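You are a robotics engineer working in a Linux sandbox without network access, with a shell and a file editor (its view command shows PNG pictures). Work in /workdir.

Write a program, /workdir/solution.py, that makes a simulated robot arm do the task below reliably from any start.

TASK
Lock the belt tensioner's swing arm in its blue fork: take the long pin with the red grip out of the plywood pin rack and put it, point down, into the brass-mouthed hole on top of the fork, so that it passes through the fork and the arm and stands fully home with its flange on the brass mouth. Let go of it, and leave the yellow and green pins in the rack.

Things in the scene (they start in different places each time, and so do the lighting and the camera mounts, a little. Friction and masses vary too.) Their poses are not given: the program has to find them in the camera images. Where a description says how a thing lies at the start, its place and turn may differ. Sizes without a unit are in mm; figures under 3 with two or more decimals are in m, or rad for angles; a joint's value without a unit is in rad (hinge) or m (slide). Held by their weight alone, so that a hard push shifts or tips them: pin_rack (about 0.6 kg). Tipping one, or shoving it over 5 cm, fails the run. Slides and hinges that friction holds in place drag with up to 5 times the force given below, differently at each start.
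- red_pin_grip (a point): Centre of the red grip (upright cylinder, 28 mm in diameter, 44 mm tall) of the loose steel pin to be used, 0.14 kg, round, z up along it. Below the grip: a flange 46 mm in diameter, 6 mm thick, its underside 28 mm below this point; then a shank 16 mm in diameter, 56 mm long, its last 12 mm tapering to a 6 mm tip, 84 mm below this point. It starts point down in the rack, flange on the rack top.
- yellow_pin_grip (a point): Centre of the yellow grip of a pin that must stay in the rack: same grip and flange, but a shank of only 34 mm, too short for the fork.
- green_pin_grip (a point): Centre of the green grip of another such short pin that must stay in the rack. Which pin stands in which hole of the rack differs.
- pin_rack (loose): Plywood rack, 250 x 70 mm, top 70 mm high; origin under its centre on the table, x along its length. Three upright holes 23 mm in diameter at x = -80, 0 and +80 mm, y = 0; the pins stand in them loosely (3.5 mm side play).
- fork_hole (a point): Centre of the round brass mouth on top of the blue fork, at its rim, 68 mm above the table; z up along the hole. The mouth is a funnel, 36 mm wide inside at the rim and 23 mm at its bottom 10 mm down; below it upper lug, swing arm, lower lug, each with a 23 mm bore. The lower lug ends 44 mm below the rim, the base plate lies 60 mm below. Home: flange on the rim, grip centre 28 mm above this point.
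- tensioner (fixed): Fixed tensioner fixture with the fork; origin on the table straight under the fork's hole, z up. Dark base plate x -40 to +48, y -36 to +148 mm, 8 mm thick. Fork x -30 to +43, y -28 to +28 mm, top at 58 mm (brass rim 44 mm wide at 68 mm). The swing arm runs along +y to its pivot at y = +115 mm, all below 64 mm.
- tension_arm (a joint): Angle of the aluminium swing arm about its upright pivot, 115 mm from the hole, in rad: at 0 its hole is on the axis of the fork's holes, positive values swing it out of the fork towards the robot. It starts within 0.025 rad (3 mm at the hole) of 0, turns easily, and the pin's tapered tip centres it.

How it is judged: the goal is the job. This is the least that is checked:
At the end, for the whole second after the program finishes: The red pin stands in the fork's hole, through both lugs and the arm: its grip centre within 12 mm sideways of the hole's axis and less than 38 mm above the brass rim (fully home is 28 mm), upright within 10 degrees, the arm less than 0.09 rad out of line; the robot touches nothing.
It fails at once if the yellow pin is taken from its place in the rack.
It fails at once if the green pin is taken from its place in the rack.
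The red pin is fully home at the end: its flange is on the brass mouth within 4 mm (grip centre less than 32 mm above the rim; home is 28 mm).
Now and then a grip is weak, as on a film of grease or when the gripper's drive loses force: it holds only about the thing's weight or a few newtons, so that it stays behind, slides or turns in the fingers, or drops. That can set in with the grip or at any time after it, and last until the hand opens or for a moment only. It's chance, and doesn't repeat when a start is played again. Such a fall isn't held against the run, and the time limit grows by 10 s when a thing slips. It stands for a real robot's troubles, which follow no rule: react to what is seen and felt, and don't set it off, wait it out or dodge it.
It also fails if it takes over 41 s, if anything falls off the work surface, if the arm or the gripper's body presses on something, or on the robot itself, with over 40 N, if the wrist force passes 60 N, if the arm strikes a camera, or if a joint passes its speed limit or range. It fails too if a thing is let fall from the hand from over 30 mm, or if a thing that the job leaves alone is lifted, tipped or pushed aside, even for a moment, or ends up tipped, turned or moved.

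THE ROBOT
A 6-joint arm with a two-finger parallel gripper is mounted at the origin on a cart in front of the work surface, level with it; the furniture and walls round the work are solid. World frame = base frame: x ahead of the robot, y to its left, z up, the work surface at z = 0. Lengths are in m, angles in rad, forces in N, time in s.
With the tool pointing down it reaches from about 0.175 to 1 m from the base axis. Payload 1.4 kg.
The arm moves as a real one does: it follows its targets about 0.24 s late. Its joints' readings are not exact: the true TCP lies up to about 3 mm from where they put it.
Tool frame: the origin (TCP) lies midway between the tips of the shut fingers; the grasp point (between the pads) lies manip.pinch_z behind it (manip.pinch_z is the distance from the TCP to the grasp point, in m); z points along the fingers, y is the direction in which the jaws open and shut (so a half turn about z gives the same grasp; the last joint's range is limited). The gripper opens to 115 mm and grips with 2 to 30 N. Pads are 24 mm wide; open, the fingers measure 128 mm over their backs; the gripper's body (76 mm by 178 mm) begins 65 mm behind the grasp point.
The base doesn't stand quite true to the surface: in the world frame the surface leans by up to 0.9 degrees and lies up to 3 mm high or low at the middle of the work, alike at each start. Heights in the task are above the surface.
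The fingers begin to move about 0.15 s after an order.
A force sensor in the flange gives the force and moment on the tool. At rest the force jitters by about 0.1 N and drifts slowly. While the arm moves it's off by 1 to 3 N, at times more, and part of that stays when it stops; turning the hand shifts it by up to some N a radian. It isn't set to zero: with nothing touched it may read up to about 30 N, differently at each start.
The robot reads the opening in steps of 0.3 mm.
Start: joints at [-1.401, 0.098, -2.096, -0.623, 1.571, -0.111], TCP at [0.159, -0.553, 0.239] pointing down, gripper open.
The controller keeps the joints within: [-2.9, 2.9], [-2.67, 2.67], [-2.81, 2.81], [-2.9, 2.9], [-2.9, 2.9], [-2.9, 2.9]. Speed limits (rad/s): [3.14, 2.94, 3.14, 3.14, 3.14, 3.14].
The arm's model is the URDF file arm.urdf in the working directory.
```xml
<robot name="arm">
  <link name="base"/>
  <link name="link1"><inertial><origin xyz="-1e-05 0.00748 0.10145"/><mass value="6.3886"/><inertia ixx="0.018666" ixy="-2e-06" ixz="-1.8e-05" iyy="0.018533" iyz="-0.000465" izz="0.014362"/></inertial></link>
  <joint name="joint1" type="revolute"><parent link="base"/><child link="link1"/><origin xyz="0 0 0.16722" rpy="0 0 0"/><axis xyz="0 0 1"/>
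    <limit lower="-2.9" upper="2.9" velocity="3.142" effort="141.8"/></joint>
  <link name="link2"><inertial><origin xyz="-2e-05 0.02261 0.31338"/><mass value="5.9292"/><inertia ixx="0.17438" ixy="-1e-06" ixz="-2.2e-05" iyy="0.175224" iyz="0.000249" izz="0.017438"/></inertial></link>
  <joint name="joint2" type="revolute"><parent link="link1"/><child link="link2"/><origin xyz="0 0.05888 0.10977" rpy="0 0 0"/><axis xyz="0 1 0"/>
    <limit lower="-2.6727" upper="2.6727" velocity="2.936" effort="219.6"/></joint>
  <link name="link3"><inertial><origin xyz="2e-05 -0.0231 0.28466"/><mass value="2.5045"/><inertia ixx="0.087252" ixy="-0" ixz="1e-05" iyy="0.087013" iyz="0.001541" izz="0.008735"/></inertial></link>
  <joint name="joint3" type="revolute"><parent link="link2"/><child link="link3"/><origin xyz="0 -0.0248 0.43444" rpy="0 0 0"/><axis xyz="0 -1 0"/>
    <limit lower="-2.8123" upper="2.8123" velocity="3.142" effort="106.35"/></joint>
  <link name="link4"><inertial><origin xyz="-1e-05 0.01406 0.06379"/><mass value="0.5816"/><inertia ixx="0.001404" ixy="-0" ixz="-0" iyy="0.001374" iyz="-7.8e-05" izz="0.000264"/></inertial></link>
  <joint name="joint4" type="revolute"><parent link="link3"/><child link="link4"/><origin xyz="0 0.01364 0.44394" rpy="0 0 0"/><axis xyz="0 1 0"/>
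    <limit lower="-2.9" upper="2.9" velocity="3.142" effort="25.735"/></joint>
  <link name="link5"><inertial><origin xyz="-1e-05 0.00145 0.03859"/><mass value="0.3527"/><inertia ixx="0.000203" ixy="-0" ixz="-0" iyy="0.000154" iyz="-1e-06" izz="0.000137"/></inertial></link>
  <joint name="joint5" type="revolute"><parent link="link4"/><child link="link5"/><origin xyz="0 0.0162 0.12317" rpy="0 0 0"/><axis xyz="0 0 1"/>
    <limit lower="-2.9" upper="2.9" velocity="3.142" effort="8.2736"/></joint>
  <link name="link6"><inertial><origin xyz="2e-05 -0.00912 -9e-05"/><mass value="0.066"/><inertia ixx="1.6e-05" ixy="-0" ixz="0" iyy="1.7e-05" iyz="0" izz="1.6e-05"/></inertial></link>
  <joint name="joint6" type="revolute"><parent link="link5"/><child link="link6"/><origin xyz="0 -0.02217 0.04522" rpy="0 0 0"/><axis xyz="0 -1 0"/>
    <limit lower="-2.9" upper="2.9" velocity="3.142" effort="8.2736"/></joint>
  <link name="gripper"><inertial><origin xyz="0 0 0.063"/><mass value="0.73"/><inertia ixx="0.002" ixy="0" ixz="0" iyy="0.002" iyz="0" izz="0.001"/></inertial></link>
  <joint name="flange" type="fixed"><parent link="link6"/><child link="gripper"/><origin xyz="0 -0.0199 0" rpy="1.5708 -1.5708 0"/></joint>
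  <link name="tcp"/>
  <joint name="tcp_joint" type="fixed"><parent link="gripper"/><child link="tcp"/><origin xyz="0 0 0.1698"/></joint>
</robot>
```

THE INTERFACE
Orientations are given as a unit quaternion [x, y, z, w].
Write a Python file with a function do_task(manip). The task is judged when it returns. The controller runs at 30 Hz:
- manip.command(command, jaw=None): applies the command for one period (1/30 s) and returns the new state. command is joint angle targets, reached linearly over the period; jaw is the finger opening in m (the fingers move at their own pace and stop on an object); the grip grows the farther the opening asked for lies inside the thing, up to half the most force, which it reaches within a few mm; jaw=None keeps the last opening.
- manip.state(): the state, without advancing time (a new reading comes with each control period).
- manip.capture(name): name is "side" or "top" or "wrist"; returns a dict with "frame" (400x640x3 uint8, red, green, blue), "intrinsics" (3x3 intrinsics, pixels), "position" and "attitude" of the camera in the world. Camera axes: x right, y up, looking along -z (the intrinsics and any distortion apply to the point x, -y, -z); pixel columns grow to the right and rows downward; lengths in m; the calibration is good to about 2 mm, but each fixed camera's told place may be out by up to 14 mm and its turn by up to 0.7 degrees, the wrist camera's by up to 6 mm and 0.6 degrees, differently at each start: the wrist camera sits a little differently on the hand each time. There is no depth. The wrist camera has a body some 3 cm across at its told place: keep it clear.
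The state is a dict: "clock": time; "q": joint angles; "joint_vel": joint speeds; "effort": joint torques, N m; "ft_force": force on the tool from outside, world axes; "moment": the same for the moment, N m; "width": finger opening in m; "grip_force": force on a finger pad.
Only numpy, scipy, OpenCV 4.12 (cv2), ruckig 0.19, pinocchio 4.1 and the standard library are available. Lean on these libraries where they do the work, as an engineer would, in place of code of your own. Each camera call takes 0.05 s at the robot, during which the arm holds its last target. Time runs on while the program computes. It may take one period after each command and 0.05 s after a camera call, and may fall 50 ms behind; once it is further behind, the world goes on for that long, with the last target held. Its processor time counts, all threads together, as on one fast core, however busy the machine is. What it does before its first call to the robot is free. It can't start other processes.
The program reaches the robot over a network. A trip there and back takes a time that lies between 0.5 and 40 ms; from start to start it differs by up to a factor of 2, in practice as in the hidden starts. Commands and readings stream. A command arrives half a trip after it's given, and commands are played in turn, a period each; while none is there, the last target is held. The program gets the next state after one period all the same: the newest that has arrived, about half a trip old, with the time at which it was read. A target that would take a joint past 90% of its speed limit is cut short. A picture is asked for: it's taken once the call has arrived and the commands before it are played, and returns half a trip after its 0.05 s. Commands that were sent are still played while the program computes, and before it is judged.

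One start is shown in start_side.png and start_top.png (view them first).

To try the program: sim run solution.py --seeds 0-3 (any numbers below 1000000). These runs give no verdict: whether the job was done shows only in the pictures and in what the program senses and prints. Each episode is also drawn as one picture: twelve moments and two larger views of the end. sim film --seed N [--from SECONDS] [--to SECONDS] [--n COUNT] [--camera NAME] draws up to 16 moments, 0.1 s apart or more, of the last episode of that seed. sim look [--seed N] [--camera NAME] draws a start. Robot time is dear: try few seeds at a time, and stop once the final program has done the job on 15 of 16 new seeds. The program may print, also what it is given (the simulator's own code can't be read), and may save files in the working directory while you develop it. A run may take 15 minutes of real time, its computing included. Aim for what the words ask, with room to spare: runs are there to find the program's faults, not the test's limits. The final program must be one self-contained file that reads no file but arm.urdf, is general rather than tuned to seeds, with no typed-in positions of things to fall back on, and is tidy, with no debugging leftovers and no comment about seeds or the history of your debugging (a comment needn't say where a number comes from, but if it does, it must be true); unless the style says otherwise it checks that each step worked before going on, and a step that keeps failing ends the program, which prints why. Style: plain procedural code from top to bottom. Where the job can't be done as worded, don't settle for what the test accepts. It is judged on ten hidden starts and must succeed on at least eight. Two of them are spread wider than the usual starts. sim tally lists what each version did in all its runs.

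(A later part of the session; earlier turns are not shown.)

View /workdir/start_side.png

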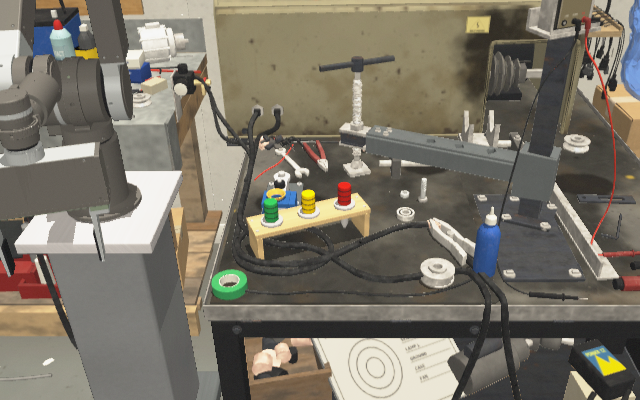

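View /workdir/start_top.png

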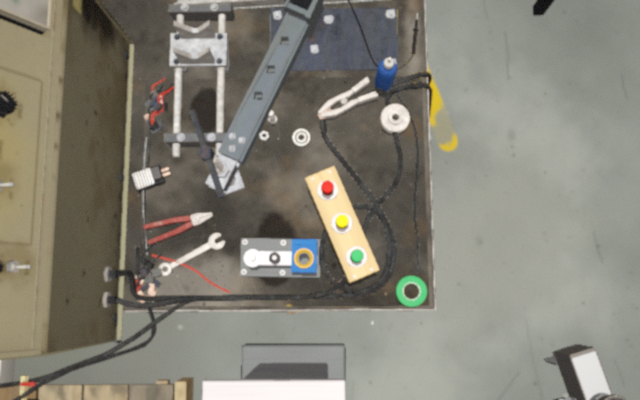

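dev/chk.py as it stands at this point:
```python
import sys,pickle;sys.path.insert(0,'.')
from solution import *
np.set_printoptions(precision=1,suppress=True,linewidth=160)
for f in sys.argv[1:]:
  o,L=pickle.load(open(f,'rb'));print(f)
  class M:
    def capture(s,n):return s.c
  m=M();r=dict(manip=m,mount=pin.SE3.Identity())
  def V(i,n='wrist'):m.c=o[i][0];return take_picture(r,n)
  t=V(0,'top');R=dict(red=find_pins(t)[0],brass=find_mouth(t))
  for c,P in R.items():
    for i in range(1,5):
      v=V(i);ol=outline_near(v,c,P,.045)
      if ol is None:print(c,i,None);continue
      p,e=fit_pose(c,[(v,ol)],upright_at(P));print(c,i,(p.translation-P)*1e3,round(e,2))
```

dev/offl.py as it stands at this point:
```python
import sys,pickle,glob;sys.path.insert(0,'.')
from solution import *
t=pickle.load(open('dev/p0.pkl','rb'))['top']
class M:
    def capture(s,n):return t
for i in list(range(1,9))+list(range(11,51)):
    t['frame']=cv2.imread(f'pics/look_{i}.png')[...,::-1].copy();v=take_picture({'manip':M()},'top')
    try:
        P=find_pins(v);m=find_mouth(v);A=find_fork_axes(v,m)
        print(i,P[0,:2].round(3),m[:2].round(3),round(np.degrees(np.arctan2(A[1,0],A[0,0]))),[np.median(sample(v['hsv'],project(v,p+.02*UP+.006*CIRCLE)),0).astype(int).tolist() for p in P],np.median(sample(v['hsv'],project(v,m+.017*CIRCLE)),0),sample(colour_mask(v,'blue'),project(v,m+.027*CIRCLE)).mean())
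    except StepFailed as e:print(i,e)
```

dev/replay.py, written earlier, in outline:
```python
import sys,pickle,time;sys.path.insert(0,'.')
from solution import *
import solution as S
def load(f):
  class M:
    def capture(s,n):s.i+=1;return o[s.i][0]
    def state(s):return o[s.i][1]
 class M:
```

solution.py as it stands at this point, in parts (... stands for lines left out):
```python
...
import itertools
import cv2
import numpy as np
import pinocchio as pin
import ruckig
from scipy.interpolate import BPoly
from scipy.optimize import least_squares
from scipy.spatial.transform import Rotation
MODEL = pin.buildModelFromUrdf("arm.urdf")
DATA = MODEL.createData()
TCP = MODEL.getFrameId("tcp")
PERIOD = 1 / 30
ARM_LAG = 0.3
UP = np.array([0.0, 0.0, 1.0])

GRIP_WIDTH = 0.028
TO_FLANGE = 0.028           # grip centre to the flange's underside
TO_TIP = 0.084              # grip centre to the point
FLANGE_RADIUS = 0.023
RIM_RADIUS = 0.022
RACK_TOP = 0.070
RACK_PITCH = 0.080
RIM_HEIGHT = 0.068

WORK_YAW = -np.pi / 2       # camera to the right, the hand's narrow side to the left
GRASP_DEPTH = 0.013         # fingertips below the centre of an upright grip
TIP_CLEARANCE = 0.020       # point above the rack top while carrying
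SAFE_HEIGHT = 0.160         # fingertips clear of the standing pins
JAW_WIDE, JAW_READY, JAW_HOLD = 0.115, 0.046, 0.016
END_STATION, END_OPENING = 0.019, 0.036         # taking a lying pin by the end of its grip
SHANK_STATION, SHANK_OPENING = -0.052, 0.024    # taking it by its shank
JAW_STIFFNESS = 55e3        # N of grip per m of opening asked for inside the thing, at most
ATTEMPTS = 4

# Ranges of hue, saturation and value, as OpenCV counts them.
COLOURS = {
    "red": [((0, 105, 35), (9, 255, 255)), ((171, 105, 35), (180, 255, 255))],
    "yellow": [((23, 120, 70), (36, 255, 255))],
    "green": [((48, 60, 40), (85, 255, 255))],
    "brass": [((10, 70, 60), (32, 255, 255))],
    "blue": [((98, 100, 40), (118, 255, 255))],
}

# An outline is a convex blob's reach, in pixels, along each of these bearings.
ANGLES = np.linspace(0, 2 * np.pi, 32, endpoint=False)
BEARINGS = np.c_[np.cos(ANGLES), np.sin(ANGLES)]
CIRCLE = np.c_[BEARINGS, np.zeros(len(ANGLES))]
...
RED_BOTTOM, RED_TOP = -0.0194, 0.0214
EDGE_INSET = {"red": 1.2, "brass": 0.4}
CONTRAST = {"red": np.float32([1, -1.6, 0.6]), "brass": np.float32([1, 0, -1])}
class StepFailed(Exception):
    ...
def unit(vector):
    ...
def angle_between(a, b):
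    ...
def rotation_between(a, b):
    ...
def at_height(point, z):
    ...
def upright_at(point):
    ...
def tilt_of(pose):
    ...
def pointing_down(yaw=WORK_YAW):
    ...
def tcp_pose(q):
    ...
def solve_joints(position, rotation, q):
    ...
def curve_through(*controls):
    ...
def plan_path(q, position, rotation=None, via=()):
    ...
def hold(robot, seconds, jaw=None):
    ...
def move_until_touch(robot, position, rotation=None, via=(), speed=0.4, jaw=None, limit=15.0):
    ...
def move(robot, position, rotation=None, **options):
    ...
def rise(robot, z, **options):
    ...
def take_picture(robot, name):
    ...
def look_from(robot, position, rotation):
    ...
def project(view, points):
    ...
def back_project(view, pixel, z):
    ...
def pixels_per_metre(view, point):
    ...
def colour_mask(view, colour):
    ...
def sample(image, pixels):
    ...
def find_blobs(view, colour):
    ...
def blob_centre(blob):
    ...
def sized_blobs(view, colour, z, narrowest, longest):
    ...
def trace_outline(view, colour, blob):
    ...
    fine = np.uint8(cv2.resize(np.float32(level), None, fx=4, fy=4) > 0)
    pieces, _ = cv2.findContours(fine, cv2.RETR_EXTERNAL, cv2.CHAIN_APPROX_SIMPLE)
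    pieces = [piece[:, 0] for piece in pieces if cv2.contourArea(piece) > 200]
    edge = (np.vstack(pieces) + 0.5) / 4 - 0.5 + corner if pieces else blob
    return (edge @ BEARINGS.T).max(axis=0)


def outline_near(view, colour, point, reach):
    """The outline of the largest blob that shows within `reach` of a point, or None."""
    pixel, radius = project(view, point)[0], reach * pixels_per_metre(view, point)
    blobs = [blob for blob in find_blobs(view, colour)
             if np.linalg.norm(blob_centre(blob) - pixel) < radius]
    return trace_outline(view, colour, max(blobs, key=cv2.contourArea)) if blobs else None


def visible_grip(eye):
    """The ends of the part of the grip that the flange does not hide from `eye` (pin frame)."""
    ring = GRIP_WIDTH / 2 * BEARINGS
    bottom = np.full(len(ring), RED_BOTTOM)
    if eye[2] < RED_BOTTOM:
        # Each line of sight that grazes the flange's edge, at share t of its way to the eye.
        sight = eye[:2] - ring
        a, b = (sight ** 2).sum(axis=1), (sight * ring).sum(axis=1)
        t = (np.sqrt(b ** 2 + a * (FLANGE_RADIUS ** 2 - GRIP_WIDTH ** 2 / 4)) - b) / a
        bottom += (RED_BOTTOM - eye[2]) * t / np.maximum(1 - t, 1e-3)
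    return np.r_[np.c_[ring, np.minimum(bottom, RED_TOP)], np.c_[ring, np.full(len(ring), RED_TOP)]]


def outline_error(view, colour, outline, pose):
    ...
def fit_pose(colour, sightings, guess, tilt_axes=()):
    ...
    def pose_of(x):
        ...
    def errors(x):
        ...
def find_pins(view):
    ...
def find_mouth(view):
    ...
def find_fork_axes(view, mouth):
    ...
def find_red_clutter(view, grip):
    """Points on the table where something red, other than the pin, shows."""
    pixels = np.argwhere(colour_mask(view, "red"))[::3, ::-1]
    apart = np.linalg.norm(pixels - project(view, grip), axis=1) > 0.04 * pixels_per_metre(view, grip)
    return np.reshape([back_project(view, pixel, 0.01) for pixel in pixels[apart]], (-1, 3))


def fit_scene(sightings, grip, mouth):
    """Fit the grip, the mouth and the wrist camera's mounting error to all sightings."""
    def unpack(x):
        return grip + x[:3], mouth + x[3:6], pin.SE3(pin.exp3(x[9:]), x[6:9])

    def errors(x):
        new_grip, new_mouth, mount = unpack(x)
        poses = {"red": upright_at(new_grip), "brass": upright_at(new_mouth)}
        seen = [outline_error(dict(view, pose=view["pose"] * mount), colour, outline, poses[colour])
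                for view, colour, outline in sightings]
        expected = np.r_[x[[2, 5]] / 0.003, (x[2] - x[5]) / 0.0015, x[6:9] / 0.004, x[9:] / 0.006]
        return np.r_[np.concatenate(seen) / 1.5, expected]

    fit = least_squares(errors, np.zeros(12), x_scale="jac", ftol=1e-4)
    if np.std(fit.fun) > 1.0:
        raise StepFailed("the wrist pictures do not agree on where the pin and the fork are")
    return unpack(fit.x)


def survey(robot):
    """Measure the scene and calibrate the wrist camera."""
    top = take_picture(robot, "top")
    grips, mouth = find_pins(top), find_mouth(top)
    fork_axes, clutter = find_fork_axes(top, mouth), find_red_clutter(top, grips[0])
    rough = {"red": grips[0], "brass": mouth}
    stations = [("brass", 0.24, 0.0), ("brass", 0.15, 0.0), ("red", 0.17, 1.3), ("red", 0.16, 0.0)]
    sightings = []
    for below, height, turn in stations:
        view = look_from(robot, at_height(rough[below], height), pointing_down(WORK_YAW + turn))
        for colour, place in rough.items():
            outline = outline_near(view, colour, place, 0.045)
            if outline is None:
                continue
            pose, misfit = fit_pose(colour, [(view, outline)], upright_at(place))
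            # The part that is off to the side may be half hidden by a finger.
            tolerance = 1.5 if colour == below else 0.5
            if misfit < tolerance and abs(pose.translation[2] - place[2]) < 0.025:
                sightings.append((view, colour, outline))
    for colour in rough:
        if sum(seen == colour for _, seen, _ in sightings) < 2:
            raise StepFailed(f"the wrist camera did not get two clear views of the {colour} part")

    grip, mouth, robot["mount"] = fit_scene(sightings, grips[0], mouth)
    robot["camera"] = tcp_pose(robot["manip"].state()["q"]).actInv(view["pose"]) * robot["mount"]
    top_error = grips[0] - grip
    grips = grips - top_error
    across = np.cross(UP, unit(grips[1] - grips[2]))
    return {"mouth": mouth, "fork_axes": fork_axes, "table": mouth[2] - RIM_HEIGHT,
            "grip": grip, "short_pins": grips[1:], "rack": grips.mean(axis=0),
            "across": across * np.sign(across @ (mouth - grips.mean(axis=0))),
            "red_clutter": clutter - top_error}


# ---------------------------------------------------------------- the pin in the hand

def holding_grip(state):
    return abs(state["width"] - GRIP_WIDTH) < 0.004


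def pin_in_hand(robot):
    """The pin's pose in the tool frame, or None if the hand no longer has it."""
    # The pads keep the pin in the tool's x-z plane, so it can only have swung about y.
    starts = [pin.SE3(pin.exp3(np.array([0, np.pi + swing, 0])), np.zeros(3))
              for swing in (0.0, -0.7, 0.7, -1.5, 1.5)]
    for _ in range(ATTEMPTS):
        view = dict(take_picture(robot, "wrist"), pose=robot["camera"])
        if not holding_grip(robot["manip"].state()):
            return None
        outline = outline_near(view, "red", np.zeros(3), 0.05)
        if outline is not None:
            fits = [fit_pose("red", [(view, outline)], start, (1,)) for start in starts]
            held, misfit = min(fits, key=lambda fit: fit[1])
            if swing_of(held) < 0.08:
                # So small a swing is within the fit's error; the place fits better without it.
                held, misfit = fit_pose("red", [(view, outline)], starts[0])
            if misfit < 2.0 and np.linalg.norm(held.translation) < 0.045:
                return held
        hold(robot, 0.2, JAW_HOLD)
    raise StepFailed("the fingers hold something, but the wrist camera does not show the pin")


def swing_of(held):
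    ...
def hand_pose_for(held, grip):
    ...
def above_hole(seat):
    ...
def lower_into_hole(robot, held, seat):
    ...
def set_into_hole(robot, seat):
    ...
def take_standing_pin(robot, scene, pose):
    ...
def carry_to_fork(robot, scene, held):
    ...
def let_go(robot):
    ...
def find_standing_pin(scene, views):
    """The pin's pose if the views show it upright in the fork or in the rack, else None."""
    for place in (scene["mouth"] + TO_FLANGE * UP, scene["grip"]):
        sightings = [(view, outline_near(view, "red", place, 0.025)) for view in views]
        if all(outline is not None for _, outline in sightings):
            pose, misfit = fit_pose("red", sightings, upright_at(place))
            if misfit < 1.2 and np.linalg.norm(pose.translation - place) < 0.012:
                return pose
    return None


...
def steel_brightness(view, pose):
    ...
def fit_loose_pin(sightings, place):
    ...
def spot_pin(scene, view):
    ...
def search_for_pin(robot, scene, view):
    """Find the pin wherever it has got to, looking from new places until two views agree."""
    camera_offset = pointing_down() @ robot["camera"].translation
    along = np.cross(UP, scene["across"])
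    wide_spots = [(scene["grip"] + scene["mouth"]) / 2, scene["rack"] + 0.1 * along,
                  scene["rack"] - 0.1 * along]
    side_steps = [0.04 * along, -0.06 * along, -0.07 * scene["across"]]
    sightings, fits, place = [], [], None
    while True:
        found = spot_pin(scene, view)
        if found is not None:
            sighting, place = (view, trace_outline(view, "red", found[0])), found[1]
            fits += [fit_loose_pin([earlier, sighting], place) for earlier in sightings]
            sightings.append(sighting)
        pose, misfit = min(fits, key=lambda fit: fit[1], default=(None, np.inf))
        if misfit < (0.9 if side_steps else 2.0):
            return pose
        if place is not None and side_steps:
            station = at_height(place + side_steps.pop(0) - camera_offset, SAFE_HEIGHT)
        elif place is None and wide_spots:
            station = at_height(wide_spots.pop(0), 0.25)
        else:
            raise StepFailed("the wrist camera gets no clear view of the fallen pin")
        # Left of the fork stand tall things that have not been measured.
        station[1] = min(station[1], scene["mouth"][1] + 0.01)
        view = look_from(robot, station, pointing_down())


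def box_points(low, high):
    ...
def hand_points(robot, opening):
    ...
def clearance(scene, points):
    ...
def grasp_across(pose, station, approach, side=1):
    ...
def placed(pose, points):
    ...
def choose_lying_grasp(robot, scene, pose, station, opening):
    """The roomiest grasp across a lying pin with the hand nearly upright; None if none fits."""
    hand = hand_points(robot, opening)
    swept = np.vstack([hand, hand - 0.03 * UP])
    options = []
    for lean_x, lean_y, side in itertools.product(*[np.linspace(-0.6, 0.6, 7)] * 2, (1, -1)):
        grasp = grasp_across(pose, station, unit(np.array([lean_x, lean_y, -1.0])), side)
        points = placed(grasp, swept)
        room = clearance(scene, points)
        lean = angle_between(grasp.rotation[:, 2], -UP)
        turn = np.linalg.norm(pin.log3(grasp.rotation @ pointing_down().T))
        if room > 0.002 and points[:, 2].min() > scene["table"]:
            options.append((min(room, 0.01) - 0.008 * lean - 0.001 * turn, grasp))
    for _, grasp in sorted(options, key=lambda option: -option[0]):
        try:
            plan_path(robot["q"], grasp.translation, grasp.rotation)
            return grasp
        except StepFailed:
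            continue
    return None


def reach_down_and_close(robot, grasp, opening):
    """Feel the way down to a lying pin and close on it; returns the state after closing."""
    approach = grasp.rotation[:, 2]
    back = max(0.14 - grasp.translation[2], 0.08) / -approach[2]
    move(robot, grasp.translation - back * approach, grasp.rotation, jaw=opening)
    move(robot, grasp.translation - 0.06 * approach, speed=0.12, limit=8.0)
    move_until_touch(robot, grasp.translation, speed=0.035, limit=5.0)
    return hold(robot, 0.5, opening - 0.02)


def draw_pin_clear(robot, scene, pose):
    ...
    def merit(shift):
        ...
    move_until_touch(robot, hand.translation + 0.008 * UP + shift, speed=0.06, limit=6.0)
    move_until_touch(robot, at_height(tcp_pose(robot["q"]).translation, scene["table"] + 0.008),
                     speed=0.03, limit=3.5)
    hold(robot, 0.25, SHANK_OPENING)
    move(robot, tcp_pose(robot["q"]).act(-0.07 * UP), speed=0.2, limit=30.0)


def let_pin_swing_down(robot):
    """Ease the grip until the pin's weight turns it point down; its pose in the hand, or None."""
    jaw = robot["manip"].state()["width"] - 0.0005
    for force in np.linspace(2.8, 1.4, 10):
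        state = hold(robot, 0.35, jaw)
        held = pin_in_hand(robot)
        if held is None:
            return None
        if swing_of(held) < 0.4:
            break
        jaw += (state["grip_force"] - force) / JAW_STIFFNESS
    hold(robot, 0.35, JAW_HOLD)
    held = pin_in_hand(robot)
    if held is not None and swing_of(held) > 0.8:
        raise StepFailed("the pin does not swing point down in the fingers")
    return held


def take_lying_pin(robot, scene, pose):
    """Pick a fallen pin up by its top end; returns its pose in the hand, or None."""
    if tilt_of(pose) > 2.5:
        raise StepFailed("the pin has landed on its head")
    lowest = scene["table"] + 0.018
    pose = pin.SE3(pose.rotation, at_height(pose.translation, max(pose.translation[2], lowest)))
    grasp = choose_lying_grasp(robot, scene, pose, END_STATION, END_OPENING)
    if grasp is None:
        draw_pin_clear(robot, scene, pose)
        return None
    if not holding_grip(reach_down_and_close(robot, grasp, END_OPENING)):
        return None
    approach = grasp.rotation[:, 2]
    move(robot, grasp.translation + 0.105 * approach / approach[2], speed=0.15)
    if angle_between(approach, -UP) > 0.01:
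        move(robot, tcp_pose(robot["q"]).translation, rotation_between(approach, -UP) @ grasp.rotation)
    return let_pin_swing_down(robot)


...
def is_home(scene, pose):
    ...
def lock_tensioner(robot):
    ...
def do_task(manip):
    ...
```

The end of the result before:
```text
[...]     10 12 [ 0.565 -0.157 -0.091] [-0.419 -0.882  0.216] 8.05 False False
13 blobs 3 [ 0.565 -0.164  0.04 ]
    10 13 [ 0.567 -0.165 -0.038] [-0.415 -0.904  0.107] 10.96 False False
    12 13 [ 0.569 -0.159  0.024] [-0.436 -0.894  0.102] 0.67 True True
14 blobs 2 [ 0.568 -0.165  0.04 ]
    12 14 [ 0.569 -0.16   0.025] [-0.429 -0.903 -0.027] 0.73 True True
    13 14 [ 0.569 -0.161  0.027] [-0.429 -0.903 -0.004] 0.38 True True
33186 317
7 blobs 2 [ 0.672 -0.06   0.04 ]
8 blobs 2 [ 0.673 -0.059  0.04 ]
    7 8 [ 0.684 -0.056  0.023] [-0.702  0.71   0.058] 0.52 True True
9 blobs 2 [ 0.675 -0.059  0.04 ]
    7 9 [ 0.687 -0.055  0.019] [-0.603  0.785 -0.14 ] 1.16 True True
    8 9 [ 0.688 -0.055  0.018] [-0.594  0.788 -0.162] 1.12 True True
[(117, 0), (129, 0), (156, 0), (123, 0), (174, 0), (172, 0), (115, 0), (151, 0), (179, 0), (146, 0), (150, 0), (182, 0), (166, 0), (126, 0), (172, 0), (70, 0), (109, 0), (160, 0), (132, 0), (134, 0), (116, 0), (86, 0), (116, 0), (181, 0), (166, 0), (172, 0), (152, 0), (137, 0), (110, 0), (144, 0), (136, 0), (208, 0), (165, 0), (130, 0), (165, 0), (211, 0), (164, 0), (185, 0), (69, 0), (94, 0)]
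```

```bash
cd /workdir; sed -i 's/(0.9 if side_steps else 2.0)/(1.2 if side_steps else 2.0)/' solution.py
r(){ (cat solution.py dev/wrap.py dev/$1.py; echo "$2") > probe.py; sim run probe.py --seeds $3 | grep -v -e drawn -e '^1 run' -e printed; }
r drop T0=.4 105; r drop T0=.3 107; r drop T0=.1 108; r drop T0=.6 109
```

```text
seed 105: ran (45.78 s, 0.86 s of it while the program computed)
  peaks (forces smoothed over 0.04 s; joint_speed as a share of its limit): {'wrist_N': 11.18, 'joint_speed': 0.59}
    7.0 fit_scene: [ 0.4569 -0.258   0.0986] | [ 0.4374 -0.1445  0.0684] | [-5.3  0.3 -1.8] ax [0.001 0.003 1.   ] 
    11.6 pin_in_hand: [  0.7   0.  -14.8] ax [ 0.  0. -1.] 15.0
    12.7 carry_to_fork: None 
    12.8 pin_in_hand: None 0.0
    14.5 let_go:  
    14.5 find_standing_pin: None 
    15.6 fit_loose_pin: [ 477.6 -202.6   30.8] ax [ 0.973 -0.045 -0.227] | 1.174036081735098 
    15.6 search_for_pin: [ 477.6 -202.6   30.8] ax [ 0.973 -0.045 -0.227] 
    The pin is not home: its grip is at [ 0.478 -0.203  0.031].
    15.6 choose_lying_grasp: None 
    15.7 choose_lying_grasp: [ 427.  -200.2   33.6] ax [ 0.  0. -1.] 
    27.0 draw_pin_clear: None 
    29.0 let_go:  
    29.0 find_standing_pin: None 
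    32.1 fit_loose_pin: [ 477.3 -205.4   34.9] ax [ 0.966 -0.024 -0.257] | 1.429753891850752 
    33.3 fit_loose_pin: [ 478.8 -203.3   20.3] ax [ 0.967  0.039 -0.251] | 1.7679360613832842 
    33.4 fit_loose_pin: [ 479.7 -204.4   22.4] ax [ 0.983 -0.049 -0.177] | 1.5749360569553883 
    34.6 fit_loose_pin: [ 478.5 -201.    18.8] ax [ 0.967  0.087 -0.238] | 2.1755941361063287 
    34.7 fit_loose_pin: [ 478.1 -204.6   31.2] ax [ 0.962  0.044 -0.268] | 2.454751676193637 
    34.8 fit_loose_pin: [ 482.9 -203.3   27.3] ax [-0.519 -0.163  0.839] | 1.8903480870228846 
    34.8 search_for_pin: [ 477.3 -205.4   34.9] ax [ 0.966 -0.024 -0.257] 
    The pin is not home: its grip is at [ 0.477 -0.205  0.035].
    34.8 choose_lying_grasp: None 
    34.9 choose_lying_grasp: [ 427.1 -205.9   39.4] ax [ 0.    -0.196 -0.981] 
    40.3 draw_pin_clear: None 
    42.5 let_go:  
    42.5 find_standing_pin: None 
    44.3 fit_loose_pin: [ 480.  -206.5   22. ] ax [ 0.987  0.07  -0.147] | 0.8090313045193972 
    44.3 search_for_pin: [ 480.  -206.5   22. ] ax [ 0.987  0.07  -0.147] 
    The pin is not home: its grip is at [ 0.48  -0.206  0.022].
    44.4 choose_lying_grasp: None 
    44.4 choose_lying_grasp: None 
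    Stopped: the pin has fallen where the fingers have no room to take it.
    dev/r_34834.pkl
seed 107: ran (25.66 s, 0.05 s of it while the program computed)
  peaks (forces smoothed over 0.04 s; joint_speed as a share of its limit): {'wrist_N': 8.87, 'joint_speed': 0.58}
    7.1 fit_scene: [ 0.5704 -0.2051  0.0983] | [ 0.4894 -0.0679  0.0676] | [-2.3  1.7  0.7] ax [-0.004  0.008  1.   ] 
    11.7 pin_in_hand: None 0.0
    13.4 let_go:  
    13.4 find_standing_pin: [ 570.8 -204.1   96.6] ax [0. 0. 1.] 
    The pin is not home: its grip is at [ 0.571 -0.204  0.097].
    18.1 pin_in_hand: [  0.8   0.2 -14.3] ax [ 0.  0. -1.] 15.0
    19.3 carry_to_fork: None 
    19.4 pin_in_hand: [  0.8   0.1 -14.3] ax [ 0.  0. -1.] 15.0
    22.5 move_until_touch: True [490.5 -67.3  81.9]
    22.5 lower_into_hole: True [490.5 -67.3  81.9]
    24.4 let_go:  
    24.4 find_standing_pin: [490.  -67.7  95.7] ax [0. 0. 1.] 
    The red pin is home in the fork.
    dev/r_33186.pkl
seed 108: ran (27.57 s, 0.08 s of it while the program computed)
  peaks (forces smoothed over 0.04 s; joint_speed as a share of its limit): {'wrist_N': 10.4, 'joint_speed': 0.58}
    7.0 fit_scene: [ 0.6355 -0.165   0.0978] | [ 0.4722 -0.0809  0.0681] | [-0.3  3.7  1.2] ax [0.001 0.003 1.   ] 
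    11.5 pin_in_hand: [ -0.2  -0.4 -12.1] ax [ 0.  0. -1.] 15.0
    12.9 carry_to_fork: None 
    13.0 pin_in_hand: None 0.0
    14.7 let_go:  
    14.7 find_standing_pin: [ 634.9 -165.5   98.5] ax [0. 0. 1.] 
    The pin is not home: its grip is at [ 0.635 -0.166  0.098].
    19.7 pin_in_hand: [  0.   -0.4 -11.5] ax [ 0.  0. -1.] 15.0
    21.1 carry_to_fork: None 
    21.2 pin_in_hand: [  0.   -0.4 -11.6] ax [ 0.  0. -1.] 15.0
    24.4 move_until_touch: True [472.8 -81.2  84.5]
    24.4 lower_into_hole: True [472.8 -81.2  84.5]
    26.3 let_go:  
    26.3 find_standing_pin: [472.9 -80.9  95.7] ax [0. 0. 1.] 
    The red pin is home in the fork.
    dev/r_34076.pkl
seed 109: ran (28.97 s, 0.07 s of it while the program computed)
  peaks (forces smoothed over 0.04 s; joint_speed as a share of its limit): {'wrist_N': 9.31, 'joint_speed': 0.58}
    6.9 fit_scene: [ 0.4926 -0.183   0.0987] | [ 0.4403 -0.0891  0.0684] | [-6.1  0.  -2.2] ax [0.002 0.006 1.   ] 
    11.5 pin_in_hand: [  0.2  -0.3 -13.7] ax [ 0.  0. -1.] 15.0
    12.6 carry_to_fork: None 
    12.9 pin_in_hand: None 0.0
    14.6 let_go:  
    14.6 find_standing_pin: None 
    15.8 fit_loose_pin: [425.1 -65.8 110.2] ax [-0.25   0.433  0.866] | 0.538514728371215 
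    15.8 search_for_pin: [425.1 -65.8 110.2] ax [-0.25   0.433  0.866] 
    The pin is not home: its grip is at [ 0.425 -0.066  0.11 ].
    20.7 pin_in_hand: [-2.4 -0.2 -9.6] ax [ 0.  0. -1.] 15.0
    22.5 carry_to_fork: None 
    22.5 pin_in_hand: [-2.2 -0.2 -9.7] ax [ 0.  0. -1.] 15.0
    25.8 move_until_touch: True [441.1 -91.9  85.8]
    25.8 lower_into_hole: True [441.1 -91.9  85.8]
    27.7 let_go:  
    27.7 find_standing_pin: [441.  -90.2  97.4] ax [0. 0. 1.] 
    The red pin is home in the fork.
    dev/r_33684.pkl
```

```bash
cd /workdir; python - <<'E'
import pickle,numpy as np
from solution import *
np.set_printoptions(precision=1,suppress=True,linewidth=160)
o,L=pickle.load(open('dev/r_34834.pkl','rb'))
print(np.array([(x['clock'],*tcp_pose(x['q']).translation*1e3,*x['ft_force'],x['width']*1e3,x['grip_force']) for x,q,j in L if 16<x['clock']<27 or 38<x['clock']<41])[::8])
E
sim film --seed 105 --from 18 --to 27 --n 12 --camera wrist
```

```text
[[  16.   440.3 -134.9  159.9    4.5    1.9    6.1   96.4    0. ]
 [  16.3  438.2 -144.7  156.7    3.3    3.8    4.2   54.2    0. ]
 [  16.5  433.9 -162.8  150.4    2.     4.1    5.8   24.7    0. ]
 [  16.8  430.1 -182.4  144.5    1.3    2.2    5.5   24.1    0. ]
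 [  17.1  427.2 -195.9  140.1    0.     1.4    5.4   24.1    0. ]
 [  17.3  426.8 -199.1  139.6    0.5    1.2    5.2   24.1    0. ]
 [  17.6  427.7 -200.4  139.1    0.2    1.1    5.9   24.1    0. ]
 [  17.9  427.5 -200.5  119.4    1.     0.7    5.9   24.1    0. ]
 [  18.1  426.3 -199.8   96.6   -0.6    1.     5.7   24.1    0. ]
 [  18.4  427.4 -200.5   94.9   -0.     0.7    5.7   24.1    0. ]
 [  18.7  427.3 -200.5   93.4    0.3    0.8    6.2   24.1    0. ]
 [  18.9  427.  -200.3   86.5   -0.1    1.5    5.6   24.1    0. ]
 [  19.2  426.9 -200.3   77.3   -0.2    0.3    5.6   24.1    0. ]
 [  19.5  427.  -200.3   68.1    0.3    0.4    5.3   24.1    0. ]
 [  19.7  427.  -200.3   58.8    0.1    1.     5.8   24.1    0. ]
 [  20.   426.5 -200.    49.2    0.     1.5    5.5   24.1    0. ]
 [  20.3  426.9 -200.2   40.2   -0.2    0.1    6.    24.1    0. ]
 [  20.5  426.8 -200.2   34.4    0.4    0.9    5.1   24.1    0. ]
 [  20.8  427.1 -200.4   34.     0.5    0.5    5.4   24.1    0. ]
 [  21.1  427.  -200.3   33.8    0.3    0.4    5.5   14.3   14.7]
 [  21.3  427.  -200.3   33.7    0.4    0.7    5.7   14.3   14.7]
 [  21.6  426.7 -200.1   34.9    0.4    0.8    4.2   14.3   14.6]
 [  21.9  427.7 -200.8   41.5    0.2    1.3    5.6    4.3    0. ]
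 [  22.1  427.  -200.3   41.4    0.9    0.6    5.8    4.     0.1]
 [  22.4  424.9 -199.8   41.4    0.9    0.7    5.9    4.     0.1]
 [  22.7  412.7 -200.    41.5    0.8    0.8    6.5    4.     0.1]
 [  22.9  397.2 -200.3   41.6   -0.1    0.8    5.9    4.     0. ]
 [  23.2  381.3 -200.3   41.6    1.4    1.     5.3    4.     0. ]
 [  23.5  365.4 -200.3   41.6    0.2   -0.8    6.1    4.     0. ]
 [  23.7  351.5 -200.2   41.6    0.1    0.3    5.7    4.     0. ]
 [  24.   347.8 -200.4   41.7   -0.3    0.7    5.5    4.     0. ]
 [  24.3  347.3 -200.3   41.7    0.3    0.7    5.6    4.     0. ]
 [  24.5  347.1 -200.3   38.6    0.7    1.1    5.6    4.     0. ]
 [  24.8  346.7 -200.    30.4    0.2    0.8    6.     4.     0. ]
 [  25.1  347.  -200.2   22.7    0.2    0.9    5.9    4.     0. ]
 [  25.3  347.  -200.3   14.8   -0.1   -0.     5.9    4.     0. ]
 [  25.6  346.8 -200.1    9.3   -0.4    0.9    5.7    4.     0. ]
 [  25.9  347.1 -200.4    8.8   -0.     0.6    5.9    4.     0. ]
 [  26.1  347.  -200.3    8.5    0.1    0.4    5.7   22.4    0. ]
 [  26.4  346.5 -199.9   11.5    0.4    0.4    4.4   24.1    0. ]
 [  26.7  347.3 -200.5   46.6   -0.7    1.2    5.6   24.1    0. ]
 [  26.9  348.9 -201.8   76.5    0.     0.9    5.5   24.1    0. ]
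 [  38.2  426.5 -196.1   86.3    6.2   -2.1    5.7   24.1    0. ]
 [  38.5  427.  -198.2   77.7    6.    -2.2    6.2   24.1    0. ]
 [  38.8  427.1 -200.1   68.7    6.2   -1.4    5.4   24.1    0. ]
 [  39.   427.1 -201.9   59.6    6.4   -0.9    6.1   24.1    0. ]
 [  39.3  427.1 -203.7   50.5    6.2   -1.5    6.4   24.1    0. ]
 [  39.6  427.  -205.3   42.1    6.5   -1.5    5.7   24.1    0. ]
 [  39.8  427.1 -205.8   39.9    6.3   -1.5    6.1   24.1    0. ]
 [  40.1  427.2 -205.9   39.7    6.1   -1.7    6.1   15.2    0. ]
 [  40.4  427.2 -206.    39.6    6.    -1.9    6.9    4.     0.9]
 [  40.6  427.2 -205.9   39.5    6.6   -1.7    5.8   17.5    0. ]
 [  41.   427.2 -208.    40.1    5.8   -9.8    3.9   45.9    5.1]]
picture: /workdir/pics/part_1_105.png
```

```bash
cd /workdir; python - <<'E'
s=open('solution.py').read()
a=s.index("def reach_down_and_close");b=s.index("def let_pin_swing_down")
s=s[:a]+'''def back_out(robot, opening):
    """Withdraw from a cramped place without opening the fingers any wider than they went in."""
    hold(robot, 0.25, opening)
    move(robot, tcp_pose(robot["q"]).act(-0.07 * UP), speed=0.2, limit=30.0)


def reach_down_and_close(robot, grasp, opening, width):
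    """Feel the way down to a lying pin and close on a part `width` thick; False if missed."""
    approach = grasp.rotation[:, 2]
    back = max(0.14 - grasp.translation[2], 0.08) / -approach[2]
    move(robot, grasp.translation - back * approach, grasp.rotation, jaw=opening)
    move(robot, grasp.translation - 0.06 * approach, speed=0.12, limit=8.0)
    move_until_touch(robot, grasp.translation, speed=0.035, limit=5.0)
    if holding(hold(robot, 0.45, width - 0.012), width):
        return True
    back_out(robot, opening)
    return False


def choose_shift(robot, scene, pose):
    """A short, free slide for the held pin after which its grip can be reached."""
    body = placed(pose, box_points((-0.014, -0.014, -TO_TIP), (0.014, 0.014, RED_TOP))) + 0.008 * UP
    moving = np.vstack([body, placed(tcp_pose(robot["q"]), hand_points(robot, SHANK_WIDTH))])
    next_hand = placed(grasp_across(pose, END_STATION, -UP), hand_points(robot, END_OPENING))
    middle = (scene["rack"] + scene["mouth"]) / 2

    def merit(shift):
        on_the_way = min(clearance(scene, moving + share * shift) for share in (0.25, 0.5, 0.75, 1))
        stray = np.linalg.norm(shift) + 2 * np.linalg.norm((pose.translation + shift - middle)[:2])
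        return (4 * min(on_the_way, 0.003) + min(clearance(scene, next_hand + shift), 0.01)
                - 0.03 * stray)

    return max(np.vstack([reach * CIRCLE for reach in (0.025, 0.05, 0.08, 0.12)]), key=merit)


def draw_pin_clear(robot, scene, pose):
    """Take a pin whose grip is hemmed in by its shank, and lay it where there is more room."""
    grasp = choose_lying_grasp(robot, scene, pose, SHANK_STATION, SHANK_OPENING)
    if grasp is None:
        raise StepFailed("the pin has fallen where the fingers have no room to take it")
    if not reach_down_and_close(robot, grasp, SHANK_OPENING, SHANK_WIDTH):
        return
    raised = tcp_pose(robot["q"]).translation + 0.008 * UP
    move(robot, raised, speed=0.05)
    if holding(robot["manip"].state(), SHANK_WIDTH):
        move_until_touch(robot, raised + choose_shift(robot, scene, pose), speed=0.07, limit=6.0)
        move_until_touch(robot, at_height(tcp_pose(robot["q"]).translation, scene["table"] + 0.015),
                         speed=0.03, limit=3.5)
    back_out(robot, SHANK_OPENING)


'''+s[b:]
s=s.replace('''def holding_grip(state):
    return abs(state["width"] - GRIP_WIDTH) < 0.004''','''def holding(state, width=GRIP_WIDTH):
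    return abs(state["width"] - width) < 0.004''')
s=s.replace("holding_grip(reach_down_and_close(robot, grasp, END_OPENING))","reach_down_and_close(robot, grasp, END_OPENING, GRIP_WIDTH)").replace("holding_grip(","holding(")
s=s.replace("GRIP_WIDTH = 0.028\n","GRIP_WIDTH = 0.028\nSHANK_WIDTH = 0.016\n")
a=s.index('    lowest = scene["table"]');b=s.index("    grasp = choose_lying_grasp(robot, scene, pose, END_STATION")
s=s[:a]+'''    pose = settle_on_table(scene, pose)
'''+s[b:]
s=s.replace('''def take_lying_pin(''','''def settle_on_table(scene, pose):
    """Height and slope are seen poorly: keep those of a low pin to what the table allows."""
    if pose.translation[2] > scene["table"] + 0.042:
        return pose
    axis = pose.rotation[:, 2]
    rotation = rotation_between(axis, at_height(axis, max(axis[2], -0.12))) @ pose.rotation
    height = np.clip(pose.translation[2] - scene["table"], 0.018, 0.022)
    return pin.SE3(rotation, at_height(pose.translation, scene["table"] + height))


def take_lying_pin(''')
open('solution.py','w').write(s)
w=open('dev/wrap.py').read().replace("draw_pin_clear","draw_pin_clear choose_shift reach_down_and_close");open('dev/wrap.py','w').write(w)
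E
r(){ (cat solution.py dev/wrap.py dev/$1.py; echo "$2") > probe.py; sim run probe.py --seeds $3 | grep -v -e drawn -e '^1 run' -e printed; }
r drop T0=.4 105; r drop T0=.3 107;  r drop T0=.4 110
```

```text
seed 105: ran (29.81 s, 0.65 s of it while the program computed)
  peaks (forces smoothed over 0.04 s; joint_speed as a share of its limit): {'wrist_N': 8.73, 'joint_speed': 0.58}
    7.0 fit_scene: [ 0.4569 -0.258   0.0986] | [ 0.4374 -0.1445  0.0684] | [-5.3  0.3 -1.8] ax [0.001 0.003 1.   ] 
    11.5 pin_in_hand: [  0.7   0.1 -14.8] ax [ 0.  0. -1.] 15.0
    12.6 carry_to_fork: None 
    12.7 pin_in_hand: None 0.0
    14.4 let_go:  
    14.4 find_standing_pin: None 
    15.5 fit_loose_pin: [ 476.9 -204.    29.9] ax [ 0.973  0.029 -0.227] | 1.2392714620087104 
    16.8 fit_loose_pin: [ 478.9 -202.8   21.6] ax [ 0.986 -0.021 -0.167] | 1.4205725677963055 
    16.8 fit_loose_pin: [ 478.7 -203.1   21.1] ax [ 0.982  0.025 -0.189] | 1.5636546072900968 
    18.0 fit_loose_pin: [ 477.2 -203.1   28.7] ax [ 0.967  0.059 -0.248] | 2.086567854772771 
    18.1 fit_loose_pin: [ 477.  -203.4   29.3] ax [ 0.963  0.057 -0.264] | 2.18551610066974 
    18.1 fit_loose_pin: [ 481.7 -202.1   24.9] ax [-0.61  -0.173  0.774] | 1.716413286021552 
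    18.1 search_for_pin: [ 476.9 -204.    29.9] ax [ 0.973  0.029 -0.227] 
    The pin is not home: its grip is at [ 0.477 -0.204  0.03 ].
    18.2 choose_lying_grasp: None 
    18.2 choose_lying_grasp: [ 428.6 -207.2   20.6] ax [ 0.365 -0.183 -0.913] 
    23.8 reach_down_and_close: True 
    24.9 choose_shift: [-0.12  0.    0.  ] 
    28.2 move_until_touch: True [ 309.3 -207.5   19.6]
    Stopped: the hand cannot reach [ 0.3   -0.203  0.043].
    dev/r_34834.pkl
seed 107: ran (42.04 s, 0.37 s of it while the program computed)
  peaks (forces smoothed over 0.04 s; joint_speed as a share of its limit): {'wrist_N': 13.64, 'joint_speed': 0.58}
    7.1 fit_scene: [ 0.5704 -0.2051  0.0983] | [ 0.4894 -0.0679  0.0676] | [-2.3  1.7  0.7] ax [-0.004  0.008  1.   ] 
    11.6 pin_in_hand: [ -0.1   0.2 -12.5] ax [ 0.  0. -1.] 15.0
    12.9 carry_to_fork: None 
    12.9 pin_in_hand: None 0.0
    14.6 let_go:  
    14.6 find_standing_pin: None 
    16.0 fit_loose_pin: [686.7 -52.3  20.2] ax [-0.554  0.824 -0.121] | 0.5733825084986449 
    16.0 search_for_pin: [686.7 -52.3  20.2] ax [-0.554  0.824 -0.121] 
    The pin is not home: its grip is at [ 0.687 -0.052  0.02 ].
    16.0 choose_lying_grasp: [676.2 -36.6   8.9] ax [ 0.  0. -1.] 
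    19.5 move_until_touch: True [678.7 -36.6  54.7]
    21.2 reach_down_and_close: False 
    22.9 let_go:  
    22.9 find_standing_pin: None 
    24.2 fit_loose_pin: [687.2 -51.5  18.8] ax [-0.538  0.836 -0.109] | 0.47614532988775154 
    24.2 search_for_pin: [687.2 -51.5  18.8] ax [-0.538  0.836 -0.109] 
    The pin is not home: its grip is at [ 0.687 -0.052  0.019].
    24.3 choose_lying_grasp: [676.9 -35.6   7.8] ax [ 0.  0. -1.] 
    27.7 move_until_touch: True [679.4 -35.7  54.7]
    29.4 reach_down_and_close: False 
    31.1 let_go:  
    31.1 find_standing_pin: None 
    32.4 fit_loose_pin: [687.2 -51.7  19.3] ax [-0.537  0.836 -0.112] | 0.43857139298980796 
    32.4 search_for_pin: [687.2 -51.7  19.3] ax [-0.537  0.836 -0.112] 
    The pin is not home: its grip is at [ 0.687 -0.052  0.019].
    32.5 choose_lying_grasp: [676.9 -35.8   8.2] ax [ 0.  0. -1.] 
    35.9 move_until_touch: True [679.1 -35.8  54.8]
    37.7 reach_down_and_close: False 
    39.4 let_go:  
    39.4 find_standing_pin: None 
    40.7 fit_loose_pin: [687.1 -51.5  18.9] ax [-0.537  0.836 -0.107] | 0.4461331273610204 
    40.7 search_for_pin: [687.1 -51.5  18.9] ax [-0.537  0.836 -0.107] 
    The pin is not home: its grip is at [ 0.687 -0.051  0.019].
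    Stopped: the pin is still not home after 4 attempts.
    dev/r_33186.pkl
seed 110: ran (8.32 s)
  peaks (forces smoothed over 0.04 s; joint_speed as a share of its limit): {'wrist_N': 0.94, 'joint_speed': 0.59}
    Stopped: the wrist camera did not get two clear views of the brass part.
    dev/r_32727.pkl
```

```bash
cd /workdir; python dev/chk.py dev/r_32727.pkl; python - <<'E'
import pickle,cv2,numpy as np
im=[]
for f,I in [('32727',[0,1,2,3]),('33186',[9,10,11,12])]:
    o,L=pickle.load(open(f'dev/r_{f}.pkl','rb'));im+=[o[i][0]['frame'][...,::-1] for i in I]
cv2.imwrite('m.png',cv2.resize(np.vstack([np.hstack(im[i:i+4]) for i in range(0,8,4)]),None,fx=.8,fy=.8,interpolation=cv2.INTER_AREA))
np.set_printoptions(precision=2,suppress=True,linewidth=160)
print(np.array([(x['clock'],*x['ft_force'],*x['moment']) for x,q,j in L if 18.9<x['clock']<19.4]))
E
```

View /workdir/m.png

```text
dev/r_32727.pkl
red 1 [26.   6.  11.6] 0.15
red 2 [25.9  6.4  6.3] 0.23
red 3 [23.7  2.9  4.9] 0.26
red 4 [25.3  3.7  9.9] 0.45
brass 1 [-33.7 -21.5  11.4] 2.67
brass 2 [  -89.    339.5 -1180.4] 1.59
brass 3 [  0.9 -17.6  87.5] 5.71
brass 4 [28.3  5.2  4.3] 0.22
[[18.93  0.99  2.53  3.17  0.    0.17 -0.16]
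 [18.97  0.02  3.03  3.31 -0.    0.16 -0.15]
 [19.    0.38  2.82  3.48  0.01  0.17 -0.15]
 [19.03  0.65  3.96  3.5   0.01  0.19 -0.16]
 [19.07  0.49  2.93  3.25  0.01  0.18 -0.17]
 [19.1   0.74  3.05  3.48  0.    0.17 -0.16]
 [19.13  0.01  2.87  2.52  0.    0.14 -0.16]
 [19.17 -1.87  1.94 10.87  0.28 -0.27 -0.11]
 [19.2  -1.97  2.26 11.8   0.35 -0.33 -0.07]
 [19.23 -2.74  2.29 15.1   0.44 -0.45 -0.09]
 [19.27 -3.53  1.88 17.52  0.51 -0.55 -0.06]
 [19.3  -3.06  2.4  17.01  0.49 -0.52 -0.07]
 [19.33 -0.66  3.13 13.65  0.4  -0.49 -0.13]
 [19.37  3.06  3.05 11.42  0.31 -0.67 -0.27]]
```

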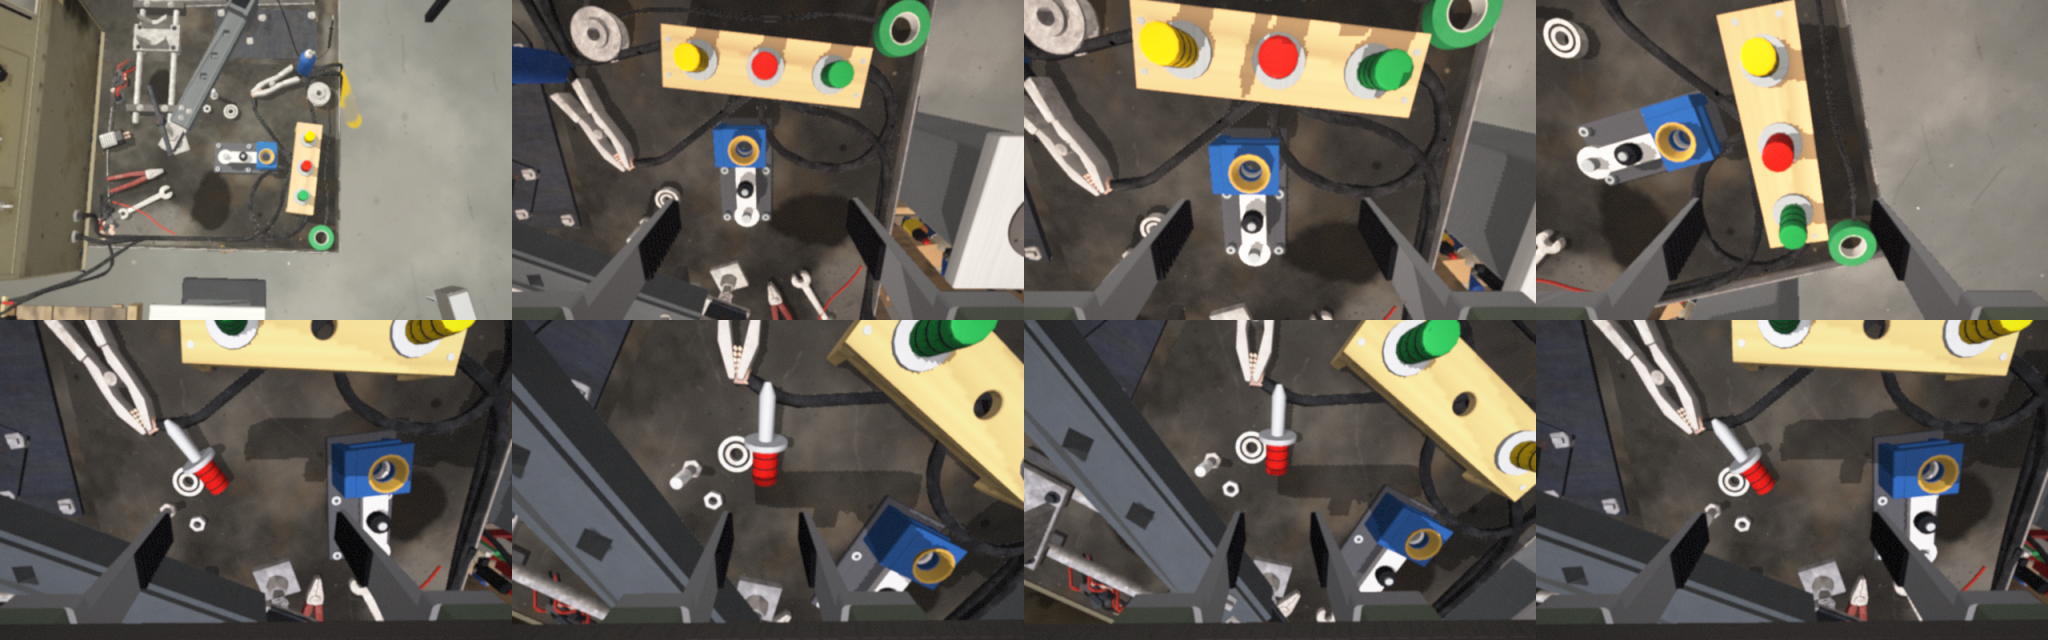

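```bash
cd /workdir; python - <<'E'
s=open('solution.py').read()
a=s.index("def outline_near");b=s.index("def visible_grip")
s=s[:a]+'''def blobs_near(view, colour, point, reach):
    """The blobs that show within `reach` of a point, largest first."""
    pixel, radius = project(view, point)[0], reach * pixels_per_metre(view, point)
    blobs = [blob for blob in find_blobs(view, colour)
             if np.linalg.norm(blob_centre(blob) - pixel) < radius]
    return sorted(blobs, key=cv2.contourArea, reverse=True)


def grip_outline(view, point, reach):
    """The outline of the largest red blob near a point, or None."""
    blobs = blobs_near(view, "red", point, reach)
    return trace_outline(view, "red", blobs[0]) if blobs else None


'''+s[b:]
s=s.replace('outline_near(view, "red", ','grip_outline(view, ')
s=s.replace('''def fit_scene(''','''def sight_part(view, colour, place, tolerance):
    """The outline near a place that has the upright part's shape and size, or None."""
    for blob in blobs_near(view, colour, place, 0.055)[:6]:
        outline = trace_outline(view, colour, blob)
        pose, misfit = fit_pose(colour, [(view, outline)], upright_at(place))
        if misfit < tolerance and abs(pose.translation[2] - place[2]) < 0.025:
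            return outline
    return None


def fit_scene(''')
a=s.index("    stations = [");b=s.index("    grip, mouth, robot[")
s=s[:a]+'''    # The part under the hand, the hand's height and its turn. The turn is what tells the
    # camera's mounting error from the parts' places. Spares make up for spoilt views.
    stations = [("brass", 0.24, 0.0), ("brass", 0.15, 0.0), ("red", 0.17, 1.3), ("red", 0.16, 0.0)]
    spares = [("brass", 0.19, 0.4), ("brass", 0.17, -0.4), ("red", 0.19, 0.9), ("red", 0.15, -0.6)]
    sightings, clear_views = [], {"red": 0, "brass": 0}
    for below, height, turn in stations + spares:
        if clear_views[below] == 2:
            continue
        view = look_from(robot, at_height(rough[below], height), pointing_down(WORK_YAW + turn))
        for colour, place in rough.items():
            # The part that is off to the side may be half hidden by a finger.
            outline = sight_part(view, colour, place, 1.3 if colour == below else 0.5)
            if outline is not None:
                sightings.append((view, colour, outline))
                clear_views[colour] += colour == below
    for colour, count in clear_views.items():
        if count < 2:
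            raise StepFailed(f"the wrist camera did not get two clear views of the {colour} part")

'''+s[b:]
s=s.replace('((10, 70, 60), (32, 255, 255))','((12, 80, 80), (32, 255, 255))')
s=s.replace('''            options.append((min(room, 0.01) - 0.008 * lean - 0.001 * turn, grasp))''','''            options.append((min(room, 0.01) - 0.008 * lean - 0.001 * turn - 0.25 * leftward, grasp))''')
s=s.replace('''        if room > 0.002 and''','''        # Left of the fork stand tall things that have not been measured.
        leftward = max(points[:, 1].max() - scene["mouth"][1] - 0.06, 0)
        if room > 0.002 and''')
a=s.index("    next_hand = placed(");b=s.index("def draw_pin_clear")
s=s[:a]+'''    sideways = unit(np.cross(pose.rotation[:, 2], UP))
    next_hands = [placed(grasp_across(pose, END_STATION, unit(lean * sideways - UP)),
                         hand_points(robot, END_OPENING)) for lean in (-0.5, 0, 0.5)]
    # Stay between the rack and the tensioner, where there is sure to be table.
    anchors = np.array([scene["grip"], *scene["short_pins"], scene["mouth"]])[:, :2]
    low, high = anchors.min(axis=0), anchors.max(axis=0) + 0.04

    def merit(shift):
        on_the_way = min(clearance(scene, moving + share * shift) for share in (0.33, 0.67, 1))
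        room = max(clearance(scene, hand + shift) for hand in next_hands)
        end = (pose.translation + shift)[:2]
        stray = np.linalg.norm(end - np.clip(end, low, high))
        return 2 * min(on_the_way, 0.003) + min(room, 0.01) - stray - 0.03 * np.linalg.norm(shift)

    return max(np.vstack([reach * CIRCLE for reach in (0.025, 0.05, 0.08, 0.12)]), key=merit)


'''+s[b:]
open('solution.py','w').write(s)
E
python dev/offl.py | grep -c '\[\['; cat > dev/rs.py <<'E'
import sys,glob;sys.path.insert(0,'dev')
from replay import *
f0=S.fit_scene
def f(si,*a):print('  ',[c[0] for _,c,_ in si],end=' ');return f0(si,*a)
S.fit_scene=f
for n in sorted(glob.glob('dev/r_*.pkl')):
  try:
    o,m,r,sc=load(n);print(n,m.i,sc['grip']*1e3,sc['mouth']*1e3,r['mount'].translation*1e3)
  except Exception as e:print(n,repr(e))
E
python dev/rs.py
```

```text
48
   ['r', 'b', 'r', 'b', 'r', 'r', 'b'] dev/r_31524.pkl 4 [ 505.032 -196.819   99.008] [430.851 -85.557  68.663] [-4.276 -1.511 -3.683]
   ['b', 'b', 'r', 'r'] dev/r_32238.pkl 4 [ 526.993 -258.892  100.052] [494.148 -77.25   68.31 ] [-1.727  0.743 -4.23 ]
   ['r', 'b', 'r', 'b', 'r', 'b', 'r', 'b'] dev/r_32727.pkl 4 [ 535.391 -258.622   99.553] [ 564.98  -152.605   68.625] [-1.14   5.407 -2.394]
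   ['r', 'b', 'r', 'b', 'r', 'b', 'r', 'b'] dev/r_33083.pkl 4 [ 523.818 -204.661   98.883] [ 440.045 -109.631   68.746] [ 1.593  3.986 -1.864]
   ['r', 'b', 'b', 'r', 'r', 'b'] dev/r_33186.pkl 4 [ 570.422 -205.117   98.345] [489.438 -67.856  67.566] [-2.268  1.678  0.701]
   ['b', 'b', 'r', 'r'] dev/r_33442.pkl 4 [ 686.936 -206.894   96.431] [ 418.02  -103.583   67.722] [-2.425 -3.008  2.423]
   ['r', 'b', 'r', 'b', 'r', 'r', 'b'] dev/r_33684.pkl 4 [ 492.58  -183.034   98.697] [440.319 -89.139  68.449] [-6.144  0.055 -2.182]
   ['r', 'b', 'r', 'b', 'r', 'b', 'r', 'b'] dev/r_33844.pkl 4 [ 538.984 -171.917   98.835] [476.941 -76.583  68.757] [-2.247  6.438 -1.019]
   ['r', 'b', 'r', 'b', 'r', 'b', 'r'] dev/r_34076.pkl 4 [ 635.533 -165.036   97.809] [472.214 -80.899  68.058] [-0.307  3.662  1.163]
   ['b', 'b', 'r', 'b', 'r', 'b'] dev/r_34157.pkl 4 [ 427.748 -211.088   98.507] [515.771 -61.418  67.729] [-3.352  3.114  0.496]
   ['r', 'b', 'b', 'r', 'b', 'r', 'b'] dev/r_34704.pkl 4 [ 538.713 -210.401   98.4  ] [ 550.481 -103.254   68.142] [-1.308  5.326  0.632]
   ['b', 'b', 'r', 'r', 'b'] dev/r_34834.pkl 4 [ 456.871 -257.97    98.56 ] [ 437.382 -144.543   68.42 ] [-5.258  0.294 -1.767]
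   ['b', 'b', 'r', 'r'] dev/r_35225.pkl 4 [ 636.102 -269.655   97.774] [420.772 -88.942  67.721] [ 1.26  -0.392  0.819]
   ['r', 'b', 'b', 'r', 'b', 'r', 'b'] dev/r_35343.pkl 4 [ 565.005 -245.205   98.758] [ 466.684 -119.136   68.444] [ 3.057  2.935 -1.359]
   ['r', 'b', 'r', 'b', 'r', 'b', 'r', 'b'] dev/r_35351.pkl 4 [ 439.638 -193.528   98.214] [512.659 -97.603  67.686] [1.982 0.653 0.24 ]
   ['r', 'b', 'b', 'r', 'b', 'r', 'b'] dev/r_36007.pkl 4 [ 500.386 -219.187   98.379] [ 571.28  -111.008   67.638] [ 2.24  -3.035 -1.117]
   ['r', 'b', 'r', 'b', 'r', 'b', 'r', 'b'] dev/r_36364.pkl 4 [ 513.504 -210.175   98.728] [438.028 -96.796  68.828] [-3.489  4.46  -1.637]
   ['r', 'b', 'b', 'r', 'b', 'r'] dev/r_36672.pkl 4 [ 634.301 -222.541   97.046] [ 501.746 -108.286   67.361] [-0.566 -2.037  2.285]
   ['r', 'b', 'r', 'b', 'r', 'b', 'r'] dev/r_36706.pkl 4 [ 559.446 -153.118   97.189] [418.865 -78.923  67.384] [ 1.053 -2.268  1.919]
```

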